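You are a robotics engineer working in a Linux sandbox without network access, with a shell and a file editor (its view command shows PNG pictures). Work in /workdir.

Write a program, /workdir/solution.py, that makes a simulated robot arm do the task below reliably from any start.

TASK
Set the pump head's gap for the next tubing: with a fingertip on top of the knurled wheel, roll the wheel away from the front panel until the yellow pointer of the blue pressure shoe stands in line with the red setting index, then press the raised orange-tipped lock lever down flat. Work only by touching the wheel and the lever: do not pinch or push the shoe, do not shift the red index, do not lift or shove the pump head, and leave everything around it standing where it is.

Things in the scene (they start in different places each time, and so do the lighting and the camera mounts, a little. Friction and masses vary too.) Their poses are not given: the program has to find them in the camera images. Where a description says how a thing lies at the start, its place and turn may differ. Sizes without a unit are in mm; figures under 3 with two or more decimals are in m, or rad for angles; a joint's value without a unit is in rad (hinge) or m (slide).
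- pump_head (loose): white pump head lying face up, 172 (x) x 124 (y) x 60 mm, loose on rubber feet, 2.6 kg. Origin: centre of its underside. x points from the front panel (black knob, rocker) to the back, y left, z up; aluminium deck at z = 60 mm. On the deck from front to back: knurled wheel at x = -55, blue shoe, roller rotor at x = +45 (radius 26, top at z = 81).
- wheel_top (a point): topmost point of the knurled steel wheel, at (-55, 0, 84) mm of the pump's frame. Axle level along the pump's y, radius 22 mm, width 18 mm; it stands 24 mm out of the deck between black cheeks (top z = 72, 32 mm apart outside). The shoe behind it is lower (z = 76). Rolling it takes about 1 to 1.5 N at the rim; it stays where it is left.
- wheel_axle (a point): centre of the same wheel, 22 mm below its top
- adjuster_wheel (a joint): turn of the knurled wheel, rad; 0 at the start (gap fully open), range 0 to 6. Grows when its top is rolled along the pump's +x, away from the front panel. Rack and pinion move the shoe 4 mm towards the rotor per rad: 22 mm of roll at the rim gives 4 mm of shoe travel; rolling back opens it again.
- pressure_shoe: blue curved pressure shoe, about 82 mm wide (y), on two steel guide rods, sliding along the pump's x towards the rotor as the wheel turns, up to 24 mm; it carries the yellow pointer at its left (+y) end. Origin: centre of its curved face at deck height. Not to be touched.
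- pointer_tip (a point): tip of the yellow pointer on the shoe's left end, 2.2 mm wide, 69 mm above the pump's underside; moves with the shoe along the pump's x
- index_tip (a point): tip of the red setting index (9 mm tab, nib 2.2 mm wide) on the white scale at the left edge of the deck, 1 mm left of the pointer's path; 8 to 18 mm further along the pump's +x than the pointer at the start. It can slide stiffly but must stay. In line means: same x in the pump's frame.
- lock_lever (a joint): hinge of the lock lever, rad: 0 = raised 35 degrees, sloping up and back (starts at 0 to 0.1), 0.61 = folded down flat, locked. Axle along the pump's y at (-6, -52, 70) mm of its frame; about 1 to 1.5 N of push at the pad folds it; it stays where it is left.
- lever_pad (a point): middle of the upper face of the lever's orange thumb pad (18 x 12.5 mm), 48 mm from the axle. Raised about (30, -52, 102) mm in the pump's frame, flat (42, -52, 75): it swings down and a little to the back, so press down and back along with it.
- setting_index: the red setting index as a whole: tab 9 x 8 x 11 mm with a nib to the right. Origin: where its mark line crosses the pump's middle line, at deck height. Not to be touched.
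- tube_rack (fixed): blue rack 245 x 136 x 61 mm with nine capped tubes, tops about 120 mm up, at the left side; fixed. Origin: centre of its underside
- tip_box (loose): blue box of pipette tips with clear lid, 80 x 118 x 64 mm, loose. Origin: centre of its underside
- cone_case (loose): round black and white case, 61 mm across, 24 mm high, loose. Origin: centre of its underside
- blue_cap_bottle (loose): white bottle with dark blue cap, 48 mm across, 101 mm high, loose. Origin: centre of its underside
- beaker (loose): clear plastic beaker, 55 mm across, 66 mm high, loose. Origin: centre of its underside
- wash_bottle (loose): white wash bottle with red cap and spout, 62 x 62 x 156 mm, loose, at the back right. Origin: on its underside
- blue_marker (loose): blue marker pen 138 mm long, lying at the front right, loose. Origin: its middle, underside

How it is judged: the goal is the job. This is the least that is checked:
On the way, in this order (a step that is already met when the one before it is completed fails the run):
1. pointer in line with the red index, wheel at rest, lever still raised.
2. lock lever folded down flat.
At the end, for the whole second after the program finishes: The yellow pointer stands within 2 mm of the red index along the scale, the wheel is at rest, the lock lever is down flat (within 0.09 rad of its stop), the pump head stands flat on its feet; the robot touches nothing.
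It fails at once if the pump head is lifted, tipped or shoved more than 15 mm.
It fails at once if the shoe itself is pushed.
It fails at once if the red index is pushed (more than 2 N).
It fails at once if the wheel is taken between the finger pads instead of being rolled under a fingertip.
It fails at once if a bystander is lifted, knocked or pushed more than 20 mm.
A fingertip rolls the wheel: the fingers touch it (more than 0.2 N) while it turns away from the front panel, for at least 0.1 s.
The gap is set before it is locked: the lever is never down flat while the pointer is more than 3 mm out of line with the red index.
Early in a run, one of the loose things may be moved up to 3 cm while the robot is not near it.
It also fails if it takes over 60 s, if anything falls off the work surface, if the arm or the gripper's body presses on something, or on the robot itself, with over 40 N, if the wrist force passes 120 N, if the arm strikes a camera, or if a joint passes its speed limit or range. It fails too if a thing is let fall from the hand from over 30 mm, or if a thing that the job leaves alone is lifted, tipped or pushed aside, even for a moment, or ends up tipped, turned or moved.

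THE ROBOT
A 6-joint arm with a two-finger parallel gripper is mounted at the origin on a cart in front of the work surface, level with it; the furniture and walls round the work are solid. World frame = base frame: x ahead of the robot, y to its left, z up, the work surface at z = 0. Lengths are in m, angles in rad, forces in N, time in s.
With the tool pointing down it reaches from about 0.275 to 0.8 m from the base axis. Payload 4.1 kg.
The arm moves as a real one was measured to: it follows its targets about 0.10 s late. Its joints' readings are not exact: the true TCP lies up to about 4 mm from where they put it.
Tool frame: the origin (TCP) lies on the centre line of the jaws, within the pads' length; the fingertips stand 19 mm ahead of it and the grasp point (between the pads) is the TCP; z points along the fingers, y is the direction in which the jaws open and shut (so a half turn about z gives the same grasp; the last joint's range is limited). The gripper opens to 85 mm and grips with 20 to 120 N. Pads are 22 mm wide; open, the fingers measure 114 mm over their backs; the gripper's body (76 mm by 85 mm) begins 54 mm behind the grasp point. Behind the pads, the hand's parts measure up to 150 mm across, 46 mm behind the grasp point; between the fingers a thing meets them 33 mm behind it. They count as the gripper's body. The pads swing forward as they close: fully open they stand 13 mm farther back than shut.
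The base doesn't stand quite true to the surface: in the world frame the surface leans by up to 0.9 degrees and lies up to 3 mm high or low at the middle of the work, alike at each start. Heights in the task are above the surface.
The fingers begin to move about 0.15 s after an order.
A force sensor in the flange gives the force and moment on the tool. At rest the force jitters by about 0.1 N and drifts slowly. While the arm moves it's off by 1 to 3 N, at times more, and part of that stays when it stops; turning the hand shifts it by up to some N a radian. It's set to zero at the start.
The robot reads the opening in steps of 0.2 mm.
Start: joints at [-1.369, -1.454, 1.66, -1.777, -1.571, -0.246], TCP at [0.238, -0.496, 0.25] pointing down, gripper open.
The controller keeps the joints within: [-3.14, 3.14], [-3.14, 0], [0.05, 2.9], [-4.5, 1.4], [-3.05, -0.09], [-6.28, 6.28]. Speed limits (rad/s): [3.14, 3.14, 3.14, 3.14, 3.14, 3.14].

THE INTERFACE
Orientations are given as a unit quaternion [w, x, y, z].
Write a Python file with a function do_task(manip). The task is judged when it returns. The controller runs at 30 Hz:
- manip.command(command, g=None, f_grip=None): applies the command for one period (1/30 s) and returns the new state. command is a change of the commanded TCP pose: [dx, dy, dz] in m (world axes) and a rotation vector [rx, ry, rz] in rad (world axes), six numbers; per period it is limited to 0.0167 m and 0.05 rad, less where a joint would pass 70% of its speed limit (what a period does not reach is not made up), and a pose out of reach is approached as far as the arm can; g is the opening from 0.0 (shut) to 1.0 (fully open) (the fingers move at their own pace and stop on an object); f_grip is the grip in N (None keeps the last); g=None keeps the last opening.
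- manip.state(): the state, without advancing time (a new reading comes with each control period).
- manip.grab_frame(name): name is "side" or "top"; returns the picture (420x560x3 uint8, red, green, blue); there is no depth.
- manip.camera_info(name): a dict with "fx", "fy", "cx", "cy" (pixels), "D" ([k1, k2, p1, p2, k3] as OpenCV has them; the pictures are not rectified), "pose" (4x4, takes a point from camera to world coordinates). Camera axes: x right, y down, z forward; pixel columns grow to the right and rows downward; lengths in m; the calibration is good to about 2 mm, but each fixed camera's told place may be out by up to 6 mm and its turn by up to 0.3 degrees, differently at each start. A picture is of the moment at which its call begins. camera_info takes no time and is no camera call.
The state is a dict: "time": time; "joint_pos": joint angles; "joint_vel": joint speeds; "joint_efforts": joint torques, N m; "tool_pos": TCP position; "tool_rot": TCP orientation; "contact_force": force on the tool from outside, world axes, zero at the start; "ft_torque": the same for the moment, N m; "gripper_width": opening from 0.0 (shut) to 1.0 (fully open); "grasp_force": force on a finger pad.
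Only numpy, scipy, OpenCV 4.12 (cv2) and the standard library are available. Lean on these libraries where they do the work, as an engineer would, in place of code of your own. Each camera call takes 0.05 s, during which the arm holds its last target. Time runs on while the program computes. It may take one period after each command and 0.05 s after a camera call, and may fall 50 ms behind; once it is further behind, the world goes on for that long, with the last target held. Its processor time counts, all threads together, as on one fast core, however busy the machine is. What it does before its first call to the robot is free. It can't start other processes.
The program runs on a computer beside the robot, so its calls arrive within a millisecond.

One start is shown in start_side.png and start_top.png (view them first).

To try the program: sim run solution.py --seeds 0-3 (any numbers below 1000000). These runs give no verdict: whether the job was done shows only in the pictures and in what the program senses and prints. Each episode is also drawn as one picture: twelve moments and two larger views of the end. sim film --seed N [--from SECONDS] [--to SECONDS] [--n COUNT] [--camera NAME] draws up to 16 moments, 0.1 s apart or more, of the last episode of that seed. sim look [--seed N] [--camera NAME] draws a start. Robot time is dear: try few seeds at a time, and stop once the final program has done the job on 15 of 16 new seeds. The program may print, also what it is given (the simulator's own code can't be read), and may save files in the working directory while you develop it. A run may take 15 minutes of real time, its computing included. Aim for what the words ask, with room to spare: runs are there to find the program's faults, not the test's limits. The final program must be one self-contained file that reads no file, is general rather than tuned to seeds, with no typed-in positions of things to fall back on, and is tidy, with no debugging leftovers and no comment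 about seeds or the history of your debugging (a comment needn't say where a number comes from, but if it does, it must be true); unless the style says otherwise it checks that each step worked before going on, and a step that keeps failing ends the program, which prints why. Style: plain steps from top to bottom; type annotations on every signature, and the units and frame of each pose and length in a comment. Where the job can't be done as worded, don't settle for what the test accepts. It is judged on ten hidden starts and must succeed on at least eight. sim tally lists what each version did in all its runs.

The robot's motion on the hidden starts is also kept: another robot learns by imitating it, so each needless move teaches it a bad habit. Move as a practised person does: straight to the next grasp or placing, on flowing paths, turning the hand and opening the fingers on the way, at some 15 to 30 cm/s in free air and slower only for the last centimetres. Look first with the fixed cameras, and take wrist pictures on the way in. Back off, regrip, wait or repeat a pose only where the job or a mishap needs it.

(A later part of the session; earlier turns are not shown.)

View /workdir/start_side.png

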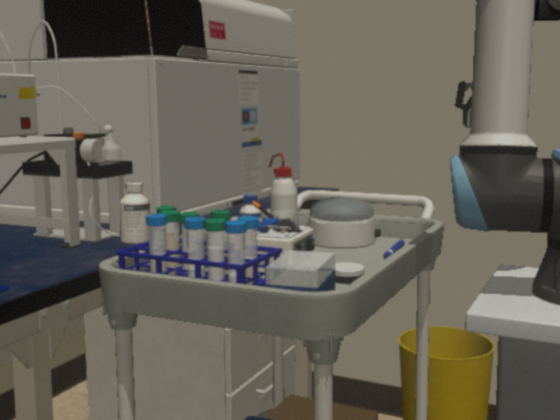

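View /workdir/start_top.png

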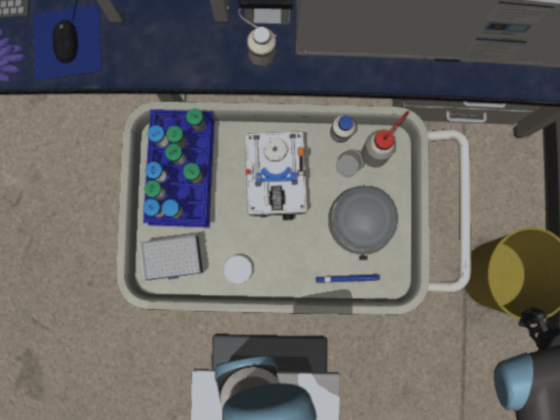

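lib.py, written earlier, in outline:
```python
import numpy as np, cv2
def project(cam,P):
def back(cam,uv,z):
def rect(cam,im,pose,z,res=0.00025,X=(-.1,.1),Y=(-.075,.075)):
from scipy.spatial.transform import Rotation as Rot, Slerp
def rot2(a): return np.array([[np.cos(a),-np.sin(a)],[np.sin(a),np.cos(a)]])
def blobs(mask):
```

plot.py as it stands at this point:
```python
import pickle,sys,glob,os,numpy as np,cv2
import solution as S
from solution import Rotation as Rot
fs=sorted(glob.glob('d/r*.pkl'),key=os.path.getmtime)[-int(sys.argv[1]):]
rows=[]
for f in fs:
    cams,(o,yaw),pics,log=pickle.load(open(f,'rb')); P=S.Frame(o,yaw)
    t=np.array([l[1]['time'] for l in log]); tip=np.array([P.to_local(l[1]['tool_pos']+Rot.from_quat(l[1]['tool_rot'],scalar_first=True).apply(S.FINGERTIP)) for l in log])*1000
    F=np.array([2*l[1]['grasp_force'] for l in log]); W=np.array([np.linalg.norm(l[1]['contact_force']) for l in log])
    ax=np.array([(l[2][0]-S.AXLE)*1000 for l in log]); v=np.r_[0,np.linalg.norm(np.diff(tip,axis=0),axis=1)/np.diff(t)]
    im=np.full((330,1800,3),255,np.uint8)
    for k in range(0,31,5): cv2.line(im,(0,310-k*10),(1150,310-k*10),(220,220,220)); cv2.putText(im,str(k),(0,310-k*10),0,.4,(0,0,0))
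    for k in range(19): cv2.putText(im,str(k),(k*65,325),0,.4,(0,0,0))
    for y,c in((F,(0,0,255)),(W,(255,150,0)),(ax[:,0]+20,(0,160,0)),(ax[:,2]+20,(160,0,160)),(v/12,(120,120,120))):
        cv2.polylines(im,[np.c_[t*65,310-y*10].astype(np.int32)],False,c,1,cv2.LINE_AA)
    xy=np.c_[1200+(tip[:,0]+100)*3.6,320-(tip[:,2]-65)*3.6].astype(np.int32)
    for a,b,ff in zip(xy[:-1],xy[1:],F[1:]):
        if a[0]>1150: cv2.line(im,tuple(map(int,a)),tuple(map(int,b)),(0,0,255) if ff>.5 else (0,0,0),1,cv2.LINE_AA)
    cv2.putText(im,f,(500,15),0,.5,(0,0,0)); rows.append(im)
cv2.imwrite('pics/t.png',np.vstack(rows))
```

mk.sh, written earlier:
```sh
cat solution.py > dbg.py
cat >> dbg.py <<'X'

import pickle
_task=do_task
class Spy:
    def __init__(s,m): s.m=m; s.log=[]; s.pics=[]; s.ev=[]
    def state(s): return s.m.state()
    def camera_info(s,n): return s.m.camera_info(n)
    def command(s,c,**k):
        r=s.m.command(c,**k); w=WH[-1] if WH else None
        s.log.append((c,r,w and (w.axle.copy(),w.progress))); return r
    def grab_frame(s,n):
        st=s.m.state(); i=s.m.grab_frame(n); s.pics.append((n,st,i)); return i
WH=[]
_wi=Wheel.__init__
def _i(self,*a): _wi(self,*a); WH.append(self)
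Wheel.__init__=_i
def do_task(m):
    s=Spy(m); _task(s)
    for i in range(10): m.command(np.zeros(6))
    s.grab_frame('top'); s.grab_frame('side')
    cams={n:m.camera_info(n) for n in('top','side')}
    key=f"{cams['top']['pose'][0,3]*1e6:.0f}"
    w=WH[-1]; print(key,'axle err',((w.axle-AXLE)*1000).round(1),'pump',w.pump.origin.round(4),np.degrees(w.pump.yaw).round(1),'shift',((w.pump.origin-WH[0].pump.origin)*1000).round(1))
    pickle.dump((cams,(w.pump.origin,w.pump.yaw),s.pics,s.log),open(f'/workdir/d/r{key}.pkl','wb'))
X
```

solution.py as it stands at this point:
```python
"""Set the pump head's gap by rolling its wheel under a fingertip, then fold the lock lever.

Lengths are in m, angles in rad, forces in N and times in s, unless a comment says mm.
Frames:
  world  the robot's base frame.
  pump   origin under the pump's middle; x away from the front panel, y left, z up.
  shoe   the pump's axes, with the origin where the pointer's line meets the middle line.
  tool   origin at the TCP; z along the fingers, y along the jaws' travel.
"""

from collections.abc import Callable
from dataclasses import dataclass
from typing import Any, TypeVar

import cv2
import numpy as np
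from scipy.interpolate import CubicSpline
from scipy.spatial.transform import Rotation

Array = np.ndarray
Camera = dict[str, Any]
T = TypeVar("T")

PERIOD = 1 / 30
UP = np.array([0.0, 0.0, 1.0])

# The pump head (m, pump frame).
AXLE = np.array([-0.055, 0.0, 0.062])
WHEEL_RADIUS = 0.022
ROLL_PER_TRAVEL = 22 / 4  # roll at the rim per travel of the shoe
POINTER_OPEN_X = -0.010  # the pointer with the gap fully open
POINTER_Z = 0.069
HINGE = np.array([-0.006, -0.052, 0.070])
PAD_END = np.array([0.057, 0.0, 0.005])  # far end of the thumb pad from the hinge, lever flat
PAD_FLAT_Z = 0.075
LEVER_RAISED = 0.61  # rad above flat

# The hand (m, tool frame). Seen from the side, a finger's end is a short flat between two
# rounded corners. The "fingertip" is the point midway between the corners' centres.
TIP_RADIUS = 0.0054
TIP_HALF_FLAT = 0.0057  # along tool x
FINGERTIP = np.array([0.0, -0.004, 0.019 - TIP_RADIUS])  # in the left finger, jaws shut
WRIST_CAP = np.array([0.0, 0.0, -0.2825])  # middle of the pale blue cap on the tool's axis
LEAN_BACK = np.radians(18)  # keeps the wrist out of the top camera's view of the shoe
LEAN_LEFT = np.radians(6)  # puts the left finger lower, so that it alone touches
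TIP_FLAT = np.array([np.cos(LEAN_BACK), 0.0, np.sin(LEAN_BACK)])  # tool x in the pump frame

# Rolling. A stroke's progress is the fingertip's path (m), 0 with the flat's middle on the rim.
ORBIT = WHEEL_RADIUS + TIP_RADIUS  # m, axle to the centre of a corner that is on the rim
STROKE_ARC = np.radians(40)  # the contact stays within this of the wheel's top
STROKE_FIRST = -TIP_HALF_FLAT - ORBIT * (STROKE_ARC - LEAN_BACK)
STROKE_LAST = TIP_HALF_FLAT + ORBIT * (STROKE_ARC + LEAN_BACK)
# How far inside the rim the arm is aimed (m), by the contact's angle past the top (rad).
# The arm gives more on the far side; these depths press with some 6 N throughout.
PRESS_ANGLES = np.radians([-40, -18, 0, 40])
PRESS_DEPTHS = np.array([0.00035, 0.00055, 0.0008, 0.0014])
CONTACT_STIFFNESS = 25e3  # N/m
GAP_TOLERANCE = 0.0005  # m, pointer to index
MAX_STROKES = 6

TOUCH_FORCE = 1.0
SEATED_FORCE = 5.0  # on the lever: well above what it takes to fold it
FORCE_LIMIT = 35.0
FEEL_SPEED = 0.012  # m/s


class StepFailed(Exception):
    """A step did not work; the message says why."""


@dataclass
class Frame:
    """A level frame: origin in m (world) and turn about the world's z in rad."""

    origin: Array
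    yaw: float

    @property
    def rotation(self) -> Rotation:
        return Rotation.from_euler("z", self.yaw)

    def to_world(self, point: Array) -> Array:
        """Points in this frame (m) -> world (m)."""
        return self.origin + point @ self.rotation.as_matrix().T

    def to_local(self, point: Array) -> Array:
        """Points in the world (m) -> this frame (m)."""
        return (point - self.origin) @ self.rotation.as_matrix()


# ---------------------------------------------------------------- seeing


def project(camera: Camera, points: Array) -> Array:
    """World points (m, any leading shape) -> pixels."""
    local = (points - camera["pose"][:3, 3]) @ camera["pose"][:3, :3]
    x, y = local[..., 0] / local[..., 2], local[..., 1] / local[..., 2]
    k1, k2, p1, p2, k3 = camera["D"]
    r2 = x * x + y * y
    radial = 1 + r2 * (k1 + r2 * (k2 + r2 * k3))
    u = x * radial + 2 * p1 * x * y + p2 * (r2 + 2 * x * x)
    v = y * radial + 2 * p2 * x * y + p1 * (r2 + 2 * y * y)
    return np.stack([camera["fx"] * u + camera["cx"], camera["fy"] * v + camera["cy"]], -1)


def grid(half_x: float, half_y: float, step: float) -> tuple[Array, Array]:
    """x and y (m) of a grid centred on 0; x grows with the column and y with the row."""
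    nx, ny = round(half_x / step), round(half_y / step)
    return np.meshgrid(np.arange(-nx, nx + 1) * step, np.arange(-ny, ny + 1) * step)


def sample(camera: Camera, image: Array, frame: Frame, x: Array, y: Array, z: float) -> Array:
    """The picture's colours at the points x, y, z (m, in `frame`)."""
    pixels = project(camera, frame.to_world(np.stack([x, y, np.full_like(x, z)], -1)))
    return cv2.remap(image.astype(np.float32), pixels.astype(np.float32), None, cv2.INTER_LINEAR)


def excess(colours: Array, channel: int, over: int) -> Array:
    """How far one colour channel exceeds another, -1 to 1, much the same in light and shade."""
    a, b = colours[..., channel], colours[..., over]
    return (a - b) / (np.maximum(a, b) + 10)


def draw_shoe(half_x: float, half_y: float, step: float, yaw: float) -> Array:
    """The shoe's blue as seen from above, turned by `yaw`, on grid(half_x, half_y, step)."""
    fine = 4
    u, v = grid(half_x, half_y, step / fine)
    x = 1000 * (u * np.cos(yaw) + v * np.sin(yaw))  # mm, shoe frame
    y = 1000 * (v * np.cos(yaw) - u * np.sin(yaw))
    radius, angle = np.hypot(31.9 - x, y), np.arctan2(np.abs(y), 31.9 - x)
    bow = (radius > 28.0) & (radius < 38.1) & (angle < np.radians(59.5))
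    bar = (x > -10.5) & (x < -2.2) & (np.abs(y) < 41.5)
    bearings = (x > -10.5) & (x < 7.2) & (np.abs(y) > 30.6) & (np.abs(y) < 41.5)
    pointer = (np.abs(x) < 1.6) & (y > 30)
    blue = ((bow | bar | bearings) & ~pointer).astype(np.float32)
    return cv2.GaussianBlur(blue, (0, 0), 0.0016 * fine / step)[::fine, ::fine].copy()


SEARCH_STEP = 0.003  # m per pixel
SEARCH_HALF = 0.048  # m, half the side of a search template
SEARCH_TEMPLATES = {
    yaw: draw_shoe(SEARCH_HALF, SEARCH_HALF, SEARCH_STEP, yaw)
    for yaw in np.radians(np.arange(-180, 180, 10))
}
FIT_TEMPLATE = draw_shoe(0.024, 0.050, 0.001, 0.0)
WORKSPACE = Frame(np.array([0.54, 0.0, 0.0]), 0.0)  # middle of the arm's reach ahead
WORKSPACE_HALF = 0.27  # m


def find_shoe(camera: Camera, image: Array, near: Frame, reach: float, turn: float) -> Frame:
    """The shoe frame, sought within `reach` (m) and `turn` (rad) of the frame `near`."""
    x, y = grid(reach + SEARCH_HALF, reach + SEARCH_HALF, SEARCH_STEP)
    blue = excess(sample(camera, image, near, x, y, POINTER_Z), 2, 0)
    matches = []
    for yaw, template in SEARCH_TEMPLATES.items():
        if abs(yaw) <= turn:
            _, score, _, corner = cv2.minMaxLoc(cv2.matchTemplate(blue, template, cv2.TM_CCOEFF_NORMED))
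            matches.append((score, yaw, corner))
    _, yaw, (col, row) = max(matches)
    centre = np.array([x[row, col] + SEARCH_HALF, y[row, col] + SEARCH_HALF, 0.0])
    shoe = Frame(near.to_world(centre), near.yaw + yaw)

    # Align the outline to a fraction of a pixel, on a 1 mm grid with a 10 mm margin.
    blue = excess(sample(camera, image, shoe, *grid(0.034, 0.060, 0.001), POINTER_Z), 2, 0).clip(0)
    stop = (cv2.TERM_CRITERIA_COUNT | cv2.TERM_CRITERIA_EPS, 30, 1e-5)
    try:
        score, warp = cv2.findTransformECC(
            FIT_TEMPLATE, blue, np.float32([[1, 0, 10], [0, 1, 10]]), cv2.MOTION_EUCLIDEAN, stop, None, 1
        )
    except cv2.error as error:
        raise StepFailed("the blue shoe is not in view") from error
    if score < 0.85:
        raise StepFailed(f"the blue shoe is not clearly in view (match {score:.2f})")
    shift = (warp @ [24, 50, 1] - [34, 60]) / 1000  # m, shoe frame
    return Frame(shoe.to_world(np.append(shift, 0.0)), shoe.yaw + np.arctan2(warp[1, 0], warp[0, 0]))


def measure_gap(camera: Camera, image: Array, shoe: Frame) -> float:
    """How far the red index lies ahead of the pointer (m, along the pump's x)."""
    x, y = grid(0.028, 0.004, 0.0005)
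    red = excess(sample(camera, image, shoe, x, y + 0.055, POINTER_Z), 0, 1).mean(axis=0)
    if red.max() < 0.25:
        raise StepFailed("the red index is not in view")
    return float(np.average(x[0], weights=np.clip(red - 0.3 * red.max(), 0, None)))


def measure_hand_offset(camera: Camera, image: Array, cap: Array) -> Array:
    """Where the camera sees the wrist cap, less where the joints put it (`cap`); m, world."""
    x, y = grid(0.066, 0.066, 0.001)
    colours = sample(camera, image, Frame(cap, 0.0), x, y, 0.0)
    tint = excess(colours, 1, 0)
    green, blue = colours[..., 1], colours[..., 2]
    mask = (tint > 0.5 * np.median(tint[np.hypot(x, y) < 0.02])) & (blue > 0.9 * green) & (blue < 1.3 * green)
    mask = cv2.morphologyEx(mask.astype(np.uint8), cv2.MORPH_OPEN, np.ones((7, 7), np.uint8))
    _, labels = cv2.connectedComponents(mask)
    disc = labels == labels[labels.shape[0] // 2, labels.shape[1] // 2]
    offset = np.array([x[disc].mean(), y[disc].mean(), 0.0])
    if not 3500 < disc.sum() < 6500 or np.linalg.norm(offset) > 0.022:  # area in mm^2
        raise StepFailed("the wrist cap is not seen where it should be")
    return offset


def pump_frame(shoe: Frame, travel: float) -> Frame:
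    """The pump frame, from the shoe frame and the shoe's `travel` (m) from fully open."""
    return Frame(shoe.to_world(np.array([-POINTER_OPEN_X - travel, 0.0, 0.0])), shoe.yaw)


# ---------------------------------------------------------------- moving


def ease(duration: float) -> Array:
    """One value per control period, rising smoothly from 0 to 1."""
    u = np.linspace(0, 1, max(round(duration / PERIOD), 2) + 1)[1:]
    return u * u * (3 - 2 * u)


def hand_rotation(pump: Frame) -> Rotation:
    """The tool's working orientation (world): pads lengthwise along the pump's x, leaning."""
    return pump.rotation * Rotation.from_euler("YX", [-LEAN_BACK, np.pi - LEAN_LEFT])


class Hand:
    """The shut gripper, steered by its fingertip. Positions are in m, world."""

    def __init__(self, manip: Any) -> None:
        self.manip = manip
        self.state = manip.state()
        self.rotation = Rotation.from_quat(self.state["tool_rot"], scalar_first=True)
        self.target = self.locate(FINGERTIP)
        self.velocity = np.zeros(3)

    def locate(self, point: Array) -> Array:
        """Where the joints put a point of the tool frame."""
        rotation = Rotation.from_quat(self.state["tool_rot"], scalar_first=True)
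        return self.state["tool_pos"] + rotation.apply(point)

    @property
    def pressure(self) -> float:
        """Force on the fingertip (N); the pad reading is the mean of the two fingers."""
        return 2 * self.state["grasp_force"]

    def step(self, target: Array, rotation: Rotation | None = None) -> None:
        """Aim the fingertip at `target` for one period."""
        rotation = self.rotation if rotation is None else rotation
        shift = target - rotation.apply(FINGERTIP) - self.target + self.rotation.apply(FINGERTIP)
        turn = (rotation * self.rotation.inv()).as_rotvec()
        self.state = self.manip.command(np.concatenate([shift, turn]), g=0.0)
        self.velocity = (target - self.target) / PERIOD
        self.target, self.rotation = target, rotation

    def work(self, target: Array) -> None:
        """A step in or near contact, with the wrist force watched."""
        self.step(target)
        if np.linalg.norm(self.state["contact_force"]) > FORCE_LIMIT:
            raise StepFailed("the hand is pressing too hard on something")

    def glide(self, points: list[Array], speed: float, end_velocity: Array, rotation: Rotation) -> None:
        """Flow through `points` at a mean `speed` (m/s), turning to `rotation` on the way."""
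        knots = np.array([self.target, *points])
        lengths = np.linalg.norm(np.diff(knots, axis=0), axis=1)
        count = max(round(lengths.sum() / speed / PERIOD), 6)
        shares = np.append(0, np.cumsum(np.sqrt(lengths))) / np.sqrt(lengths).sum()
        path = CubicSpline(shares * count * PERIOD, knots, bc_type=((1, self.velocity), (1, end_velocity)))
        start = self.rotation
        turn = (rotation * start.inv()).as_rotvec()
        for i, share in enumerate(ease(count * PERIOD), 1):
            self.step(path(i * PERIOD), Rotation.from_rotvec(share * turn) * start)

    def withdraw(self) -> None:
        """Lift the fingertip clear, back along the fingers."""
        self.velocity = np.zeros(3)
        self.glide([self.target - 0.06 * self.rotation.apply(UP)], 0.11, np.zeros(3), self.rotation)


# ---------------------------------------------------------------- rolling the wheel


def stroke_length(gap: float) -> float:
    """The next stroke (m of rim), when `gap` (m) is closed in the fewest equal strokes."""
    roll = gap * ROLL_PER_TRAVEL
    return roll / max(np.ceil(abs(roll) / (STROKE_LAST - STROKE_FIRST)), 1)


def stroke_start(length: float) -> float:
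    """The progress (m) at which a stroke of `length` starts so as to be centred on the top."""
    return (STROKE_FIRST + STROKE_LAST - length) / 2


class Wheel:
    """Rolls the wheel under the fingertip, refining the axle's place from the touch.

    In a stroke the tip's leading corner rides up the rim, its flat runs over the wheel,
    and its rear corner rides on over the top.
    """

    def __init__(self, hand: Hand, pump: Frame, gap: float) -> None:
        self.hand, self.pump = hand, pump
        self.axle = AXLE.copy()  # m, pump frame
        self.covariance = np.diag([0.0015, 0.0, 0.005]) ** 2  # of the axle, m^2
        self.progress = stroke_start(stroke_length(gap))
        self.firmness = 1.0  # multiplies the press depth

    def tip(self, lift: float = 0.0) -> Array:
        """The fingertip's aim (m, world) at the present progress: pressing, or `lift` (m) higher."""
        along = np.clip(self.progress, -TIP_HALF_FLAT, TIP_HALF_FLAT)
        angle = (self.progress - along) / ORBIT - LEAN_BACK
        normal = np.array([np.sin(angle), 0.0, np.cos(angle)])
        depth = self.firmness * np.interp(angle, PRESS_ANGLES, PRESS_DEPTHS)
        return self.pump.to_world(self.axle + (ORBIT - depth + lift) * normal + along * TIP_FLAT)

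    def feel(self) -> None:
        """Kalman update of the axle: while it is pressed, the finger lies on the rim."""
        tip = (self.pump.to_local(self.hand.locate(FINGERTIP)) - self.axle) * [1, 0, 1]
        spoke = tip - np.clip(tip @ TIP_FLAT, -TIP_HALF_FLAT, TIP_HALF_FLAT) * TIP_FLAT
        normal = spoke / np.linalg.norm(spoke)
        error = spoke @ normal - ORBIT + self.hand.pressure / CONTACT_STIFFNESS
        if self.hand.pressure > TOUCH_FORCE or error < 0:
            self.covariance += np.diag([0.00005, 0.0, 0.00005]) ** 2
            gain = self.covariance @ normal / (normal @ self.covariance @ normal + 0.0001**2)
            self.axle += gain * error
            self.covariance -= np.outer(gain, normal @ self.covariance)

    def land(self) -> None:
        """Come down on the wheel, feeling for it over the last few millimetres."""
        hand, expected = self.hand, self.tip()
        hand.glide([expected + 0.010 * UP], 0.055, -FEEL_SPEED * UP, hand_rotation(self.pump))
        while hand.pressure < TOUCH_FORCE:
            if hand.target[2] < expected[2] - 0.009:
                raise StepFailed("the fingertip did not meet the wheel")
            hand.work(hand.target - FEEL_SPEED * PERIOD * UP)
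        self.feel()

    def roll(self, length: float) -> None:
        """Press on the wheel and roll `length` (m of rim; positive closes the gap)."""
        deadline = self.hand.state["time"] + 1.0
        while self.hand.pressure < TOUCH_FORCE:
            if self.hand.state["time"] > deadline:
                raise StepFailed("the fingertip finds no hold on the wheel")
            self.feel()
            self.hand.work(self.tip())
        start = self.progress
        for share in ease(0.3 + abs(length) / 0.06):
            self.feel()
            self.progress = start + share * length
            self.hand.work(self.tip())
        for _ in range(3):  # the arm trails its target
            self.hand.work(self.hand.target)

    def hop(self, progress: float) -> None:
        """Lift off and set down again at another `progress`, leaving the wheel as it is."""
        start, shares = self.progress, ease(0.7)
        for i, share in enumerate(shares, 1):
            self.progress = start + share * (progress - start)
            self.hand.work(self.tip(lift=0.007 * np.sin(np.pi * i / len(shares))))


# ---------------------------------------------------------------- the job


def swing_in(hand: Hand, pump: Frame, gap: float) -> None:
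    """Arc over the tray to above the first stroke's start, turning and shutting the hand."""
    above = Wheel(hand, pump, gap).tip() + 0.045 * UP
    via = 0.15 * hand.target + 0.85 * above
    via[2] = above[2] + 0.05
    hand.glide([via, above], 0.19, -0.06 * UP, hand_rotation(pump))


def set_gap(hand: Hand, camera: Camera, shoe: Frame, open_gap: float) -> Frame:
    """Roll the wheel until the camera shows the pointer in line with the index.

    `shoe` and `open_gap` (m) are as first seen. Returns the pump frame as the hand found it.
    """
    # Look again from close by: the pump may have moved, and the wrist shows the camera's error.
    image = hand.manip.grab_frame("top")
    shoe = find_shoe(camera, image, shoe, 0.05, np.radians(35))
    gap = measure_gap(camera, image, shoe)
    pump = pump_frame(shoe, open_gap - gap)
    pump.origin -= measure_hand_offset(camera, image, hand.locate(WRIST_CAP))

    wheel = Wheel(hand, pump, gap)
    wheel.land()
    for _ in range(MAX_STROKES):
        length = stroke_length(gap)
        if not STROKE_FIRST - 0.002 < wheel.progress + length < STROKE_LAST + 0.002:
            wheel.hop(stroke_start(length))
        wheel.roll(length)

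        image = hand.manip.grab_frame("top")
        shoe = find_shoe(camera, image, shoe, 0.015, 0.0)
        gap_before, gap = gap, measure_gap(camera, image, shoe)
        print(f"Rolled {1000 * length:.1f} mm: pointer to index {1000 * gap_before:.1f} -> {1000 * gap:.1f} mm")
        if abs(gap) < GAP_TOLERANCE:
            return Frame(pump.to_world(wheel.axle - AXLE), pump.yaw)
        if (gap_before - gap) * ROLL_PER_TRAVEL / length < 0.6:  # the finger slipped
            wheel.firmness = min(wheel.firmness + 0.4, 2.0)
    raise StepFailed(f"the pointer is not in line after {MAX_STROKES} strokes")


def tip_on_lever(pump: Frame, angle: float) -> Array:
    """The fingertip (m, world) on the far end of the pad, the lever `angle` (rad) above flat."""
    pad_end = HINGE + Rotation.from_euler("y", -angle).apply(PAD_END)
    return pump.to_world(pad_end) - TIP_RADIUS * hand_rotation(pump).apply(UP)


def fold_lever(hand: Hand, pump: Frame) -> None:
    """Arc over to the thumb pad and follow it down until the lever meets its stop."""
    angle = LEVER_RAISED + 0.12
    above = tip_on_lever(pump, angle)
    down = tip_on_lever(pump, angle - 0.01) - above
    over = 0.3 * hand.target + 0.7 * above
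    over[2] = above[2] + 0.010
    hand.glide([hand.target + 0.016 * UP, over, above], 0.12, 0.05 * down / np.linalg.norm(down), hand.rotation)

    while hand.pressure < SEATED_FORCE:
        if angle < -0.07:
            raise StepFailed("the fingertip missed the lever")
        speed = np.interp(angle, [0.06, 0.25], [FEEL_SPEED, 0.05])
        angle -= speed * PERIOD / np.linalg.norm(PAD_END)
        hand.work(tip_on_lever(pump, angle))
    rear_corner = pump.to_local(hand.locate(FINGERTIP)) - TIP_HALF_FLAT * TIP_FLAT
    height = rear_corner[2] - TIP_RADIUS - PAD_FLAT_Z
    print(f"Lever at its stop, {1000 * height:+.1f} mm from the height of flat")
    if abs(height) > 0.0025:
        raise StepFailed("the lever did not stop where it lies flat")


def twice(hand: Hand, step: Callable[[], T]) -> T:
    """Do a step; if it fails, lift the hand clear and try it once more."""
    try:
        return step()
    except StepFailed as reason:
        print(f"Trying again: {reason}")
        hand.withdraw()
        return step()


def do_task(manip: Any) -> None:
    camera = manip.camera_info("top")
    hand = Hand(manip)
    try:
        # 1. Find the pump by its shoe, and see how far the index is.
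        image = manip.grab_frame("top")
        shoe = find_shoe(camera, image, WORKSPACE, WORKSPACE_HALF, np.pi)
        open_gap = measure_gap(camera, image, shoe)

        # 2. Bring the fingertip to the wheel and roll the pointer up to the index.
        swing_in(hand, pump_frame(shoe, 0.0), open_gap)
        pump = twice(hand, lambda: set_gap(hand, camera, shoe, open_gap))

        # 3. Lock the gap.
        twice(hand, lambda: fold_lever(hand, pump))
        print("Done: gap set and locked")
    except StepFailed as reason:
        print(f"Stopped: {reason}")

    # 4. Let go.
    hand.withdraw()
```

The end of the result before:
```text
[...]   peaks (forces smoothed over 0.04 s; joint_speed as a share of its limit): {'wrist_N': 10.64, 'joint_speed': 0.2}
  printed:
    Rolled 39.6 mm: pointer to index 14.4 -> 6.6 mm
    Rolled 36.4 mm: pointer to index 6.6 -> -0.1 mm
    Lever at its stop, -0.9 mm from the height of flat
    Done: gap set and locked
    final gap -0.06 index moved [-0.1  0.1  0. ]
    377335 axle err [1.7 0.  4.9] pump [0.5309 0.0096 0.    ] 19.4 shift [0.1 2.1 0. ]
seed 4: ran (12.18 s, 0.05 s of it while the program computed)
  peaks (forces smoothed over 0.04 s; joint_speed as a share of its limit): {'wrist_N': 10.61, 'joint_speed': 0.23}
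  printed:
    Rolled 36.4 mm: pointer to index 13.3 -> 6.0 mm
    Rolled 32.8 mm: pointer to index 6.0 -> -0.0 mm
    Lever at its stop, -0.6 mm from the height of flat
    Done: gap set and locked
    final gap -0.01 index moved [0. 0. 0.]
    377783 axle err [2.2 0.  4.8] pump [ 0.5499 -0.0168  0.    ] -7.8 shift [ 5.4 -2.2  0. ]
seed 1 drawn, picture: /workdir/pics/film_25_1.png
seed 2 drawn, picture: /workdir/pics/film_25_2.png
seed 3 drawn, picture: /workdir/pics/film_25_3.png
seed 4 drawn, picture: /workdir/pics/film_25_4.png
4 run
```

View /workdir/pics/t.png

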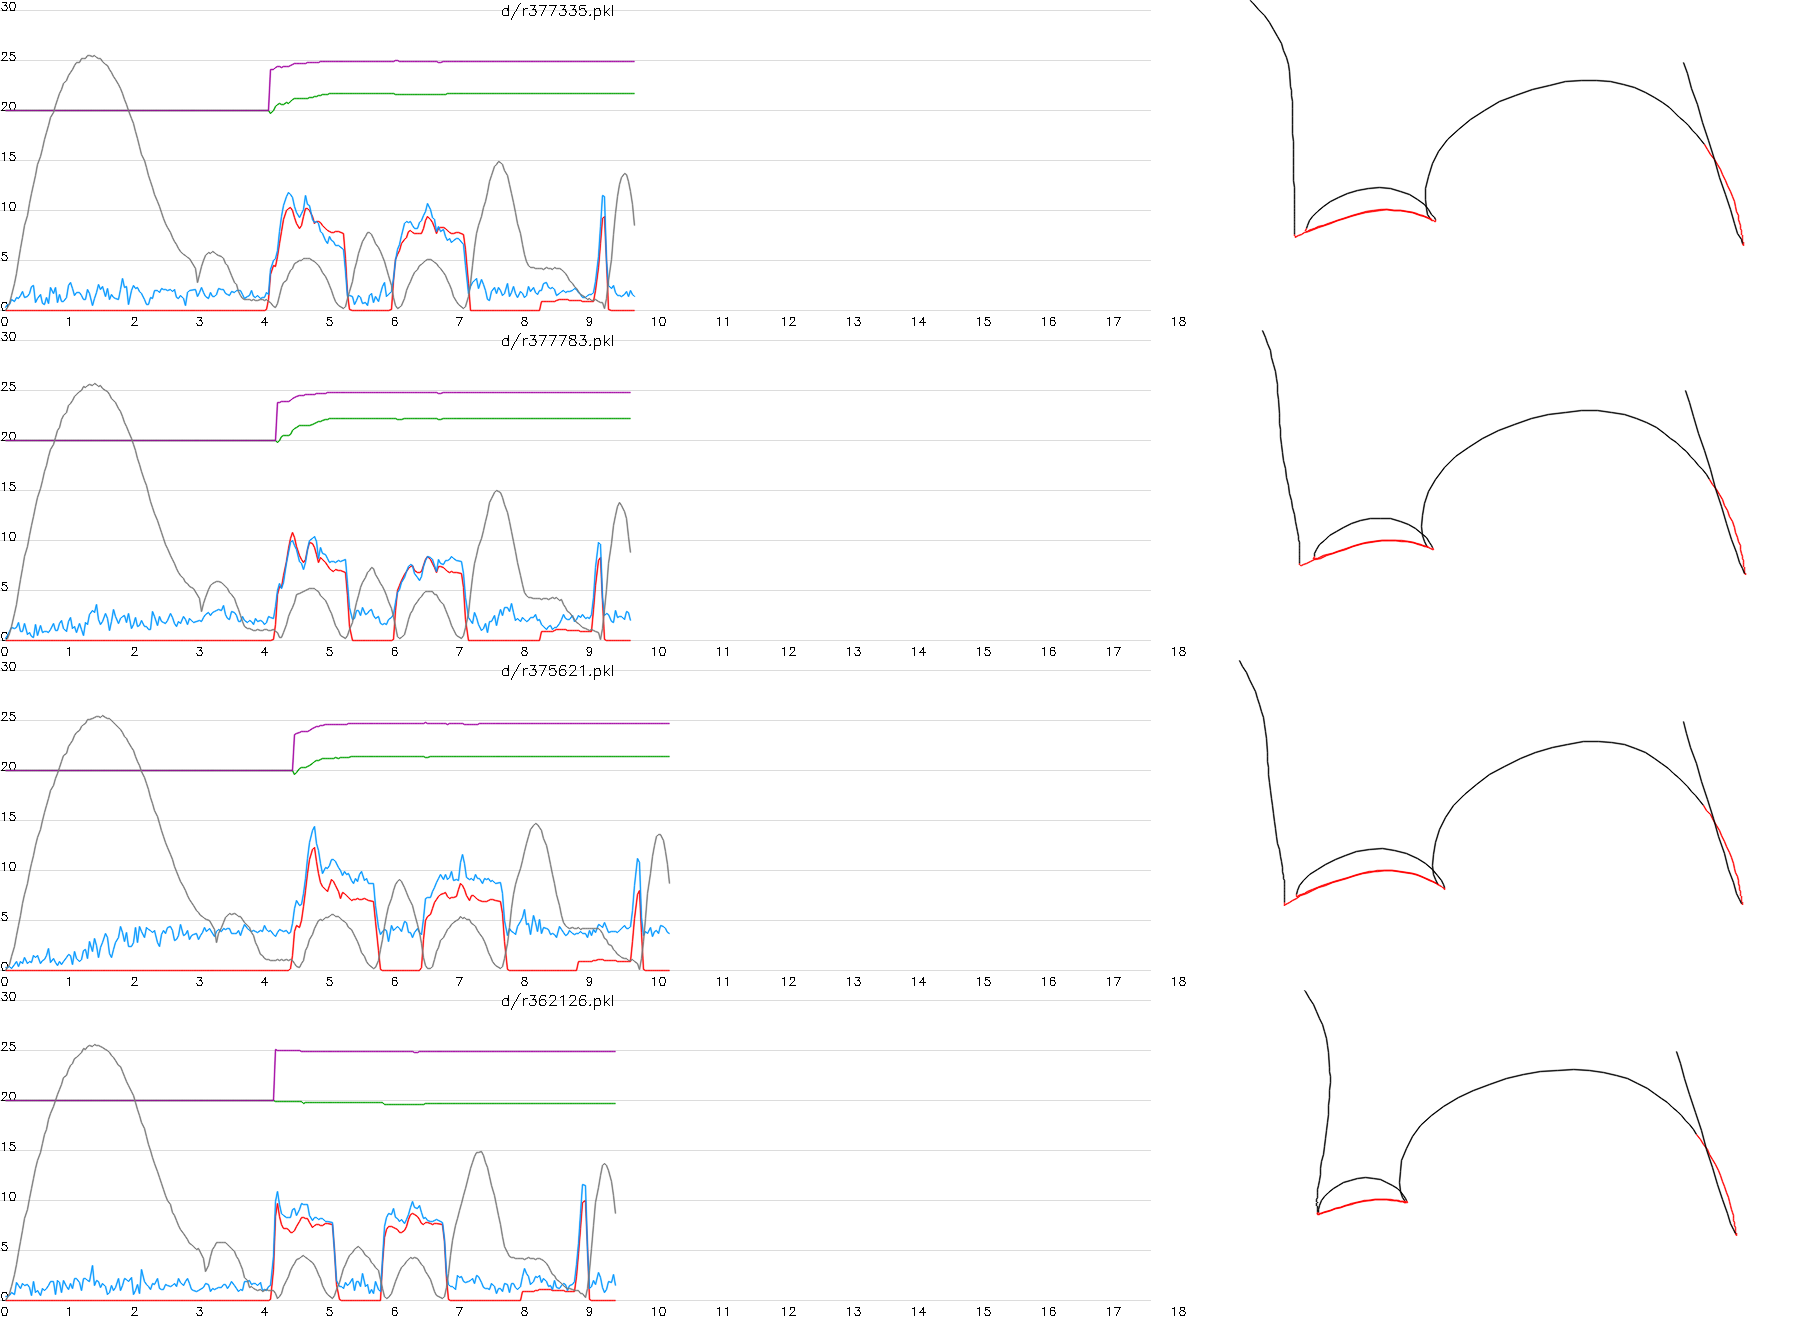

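```bash
cd /workdir; cat > endv.py <<'E'
import pickle,sys,glob,os,numpy as np,cv2,solution as S
from lib import *
fs=sorted(glob.glob('d/r*.pkl'),key=os.path.getmtime)[-int(sys.argv[1]):]
A=[];B=[];C=[]
for f in fs:
    cams,(o,yaw),pics,log=pickle.load(open(f,'rb'))
    top=pics[-2][2]; sh=S.find_shoe(cams['top'],top,S.WORKSPACE,.27,3.2)
    a=rect(cams['top'],top,(*sh.origin[:2],sh.yaw),.069,res=.0001,X=(-.015,.015),Y=(.025,.0699))[:300,:449]; a[150,::6]=0; A.append(a)
    u=project(cams['side'],o+[0,0,.085]).astype(int)
    B.append(cv2.resize(pics[-1][2][u[1]-30:u[1]+30,u[0]-45:u[0]+45],(449,300),interpolation=cv2.INTER_CUBIC))
    u=project(cams['top'],o+[0,0,.07]).astype(int)
    C.append(cv2.resize(pics[-3][2][u[1]-50:u[1]+50,u[0]-50:u[0]+50],(449,449),interpolation=cv2.INTER_CUBIC))
cv2.imwrite('pics/s.png',np.vstack([np.hstack(X) for X in(A,B,C)])[...,::-1])
E
python3 endv.py 4; sim film --seed 3 --from 3 --to 10 --n 16 --camera side
```

View /workdir/pics/s.png

```text
picture: /workdir/pics/part_0_3.png
```

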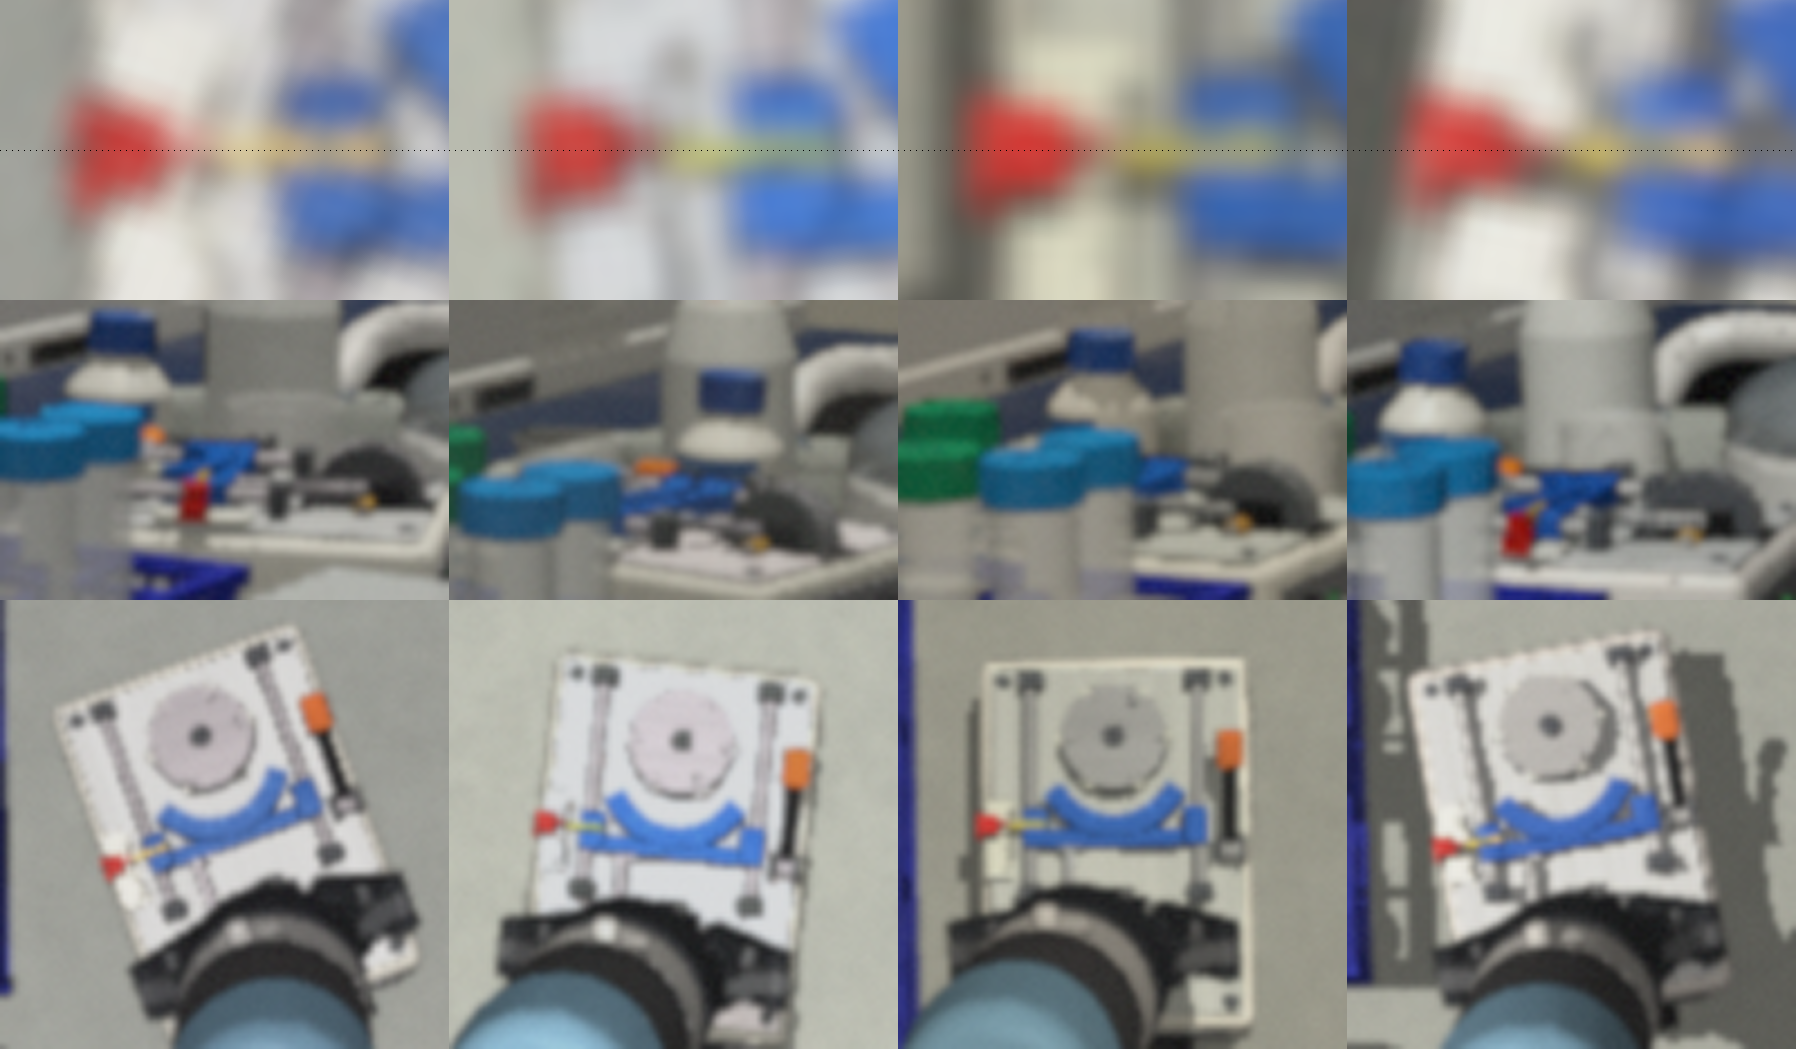

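```bash
cd /workdir; python3 - <<'E'
s=open('solution.py').read()
def rep(a,b):
    global s
    assert s.count(a)==1,a
    s=s.replace(a,b)
rep("these depths press with some 6 N throughout","these depths press with about 8 N throughout")
rep("puts the left finger lower, so that it alone touches","puts the left fingertip lower than the right")
rep("Lever at its stop, {1000","Lever stopped {1000")
rep("    # Align the outline to a fraction","    # Align the outline to a fraction") 
rep("WORKSPACE = Frame(np.array([0.54, 0.0, 0.0]), 0.0)  # middle of the arm's reach ahead\nWORKSPACE_HALF = 0.27  # m",
    "# The first search covers a square that spans the arm's reach ahead (m, world).\nWORKSPACE = Frame(np.array([0.54, 0.0, 0.0]), 0.0)\nWORKSPACE_HALF = 0.27")
rep("FIT_TEMPLATE = draw_shoe(0.024, 0.050, 0.001, 0.0)\n","FIT_TEMPLATE = draw_shoe(0.024, 0.050, 0.001, 0.0)  # the shoe's origin is at pixel (24, 50)\n\n")
open('solution.py','w').write(s)
E
sh mk.sh; cp dbg.py inj1.py; cat >> inj1.py <<'E'
_fs=find_shoe; N=[0]
def find_shoe(c,i,near,reach,turn):
    s=_fs(c,i,near,reach,turn); N[0]+=1
    if N[0]==1:
        g=measure_gap(c,i,s); G.append(g); d=[.028,.01,0] if int(c['pose'][0,3]*1e6)%2 else [-.015,-.026,0]
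        return Frame(s.origin+d,s.yaw+.1)
    return s
G=[]; _mg=measure_gap
def measure_gap(c,i,s): return G.pop() if G else _mg(c,i,s)
E
cp dbg.py inj2.py; cat >> inj2.py <<'E'
_hop=Wheel.hop; K=[0,0]
def hop(self,p):
    K[0]+=1
    if K[0]==1: raise StepFailed('injected')
    _hop(self,p)
Wheel.hop=hop
_fl=fold_lever
def fold_lever(h,p):
    K[1]+=1; _fl(h,p)
    if K[1]==1: raise StepFailed('injected')
_sl=stroke_length
_roll=Wheel.roll
def roll(self,l): _roll(self,l+(.007 if K[0]==1 and l>.015 else 0))
Wheel.roll=roll
E
sim run inj1.py --seeds 5-6;  sim run inj2.py --seeds 7; python3 plot.py 3
```

View /workdir/pics/t.png

View /workdir/pics/part_0_3.png

```text
seed 5: ran (12.45 s, 0.05 s of it while the program computed)
  peaks (forces smoothed over 0.04 s; joint_speed as a share of its limit): {'wrist_N': 12.92, 'joint_speed': 0.2}
  printed:
    Rolled 41.7 mm: pointer to index 15.2 -> 7.1 mm
    Rolled 39.0 mm: pointer to index 7.1 -> -0.2 mm
    Lever stopped -0.9 mm from the height of flat
    Done: gap set and locked
    final gap -0.19 index moved [0.  0.1 0. ]
    352445 axle err [1.8 0.  5. ] pump [ 0.5103 -0.0299  0.    ] 6.2 shift [-27.  -13.1   0. ]
seed 6: ran (12.42 s, 0.06 s of it while the program computed)
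  peaks (forces smoothed over 0.04 s; joint_speed as a share of its limit): {'wrist_N': 10.81, 'joint_speed': 0.19}
  printed:
    Rolled 48.4 mm: pointer to index 17.6 -> 8.4 mm
    Rolled 46.5 mm: pointer to index 8.4 -> -0.3 mm
    Lever stopped -0.6 mm from the height of flat
    Done: gap set and locked
    final gap -0.14 index moved [0.  0.1 0. ]
    360232 axle err [0.1 0.  5. ] pump [ 0.5235 -0.034   0.    ] 2.1 shift [15.8 25.   0. ]
seed 5 drawn, picture: /workdir/pics/film_27_5.png
seed 6 drawn, picture: /workdir/pics/film_27_6.png
2 run
seed 7: ran (12.87 s, 0.06 s of it while the program computed)
  peaks (forces smoothed over 0.04 s; joint_speed as a share of its limit): {'wrist_N': 8.44, 'joint_speed': 0.24}
  printed:
    Rolled 44.0 mm: pointer to index 8.0 -> 0.0 mm
    Lever stopped -0.6 mm from the height of flat
    Trying again: injected
    Lever stopped -0.6 mm from the height of flat
    Done: gap set and locked
    final gap 0.18 index moved [0. 0. 0.]
    376914 axle err [-1.3  0.   4.6] pump [0.565  0.0431 0.    ] -4.1 shift [1.4 0.2 0. ]
seed 7 drawn, picture: /workdir/pics/film_28_7.png
1 run
```

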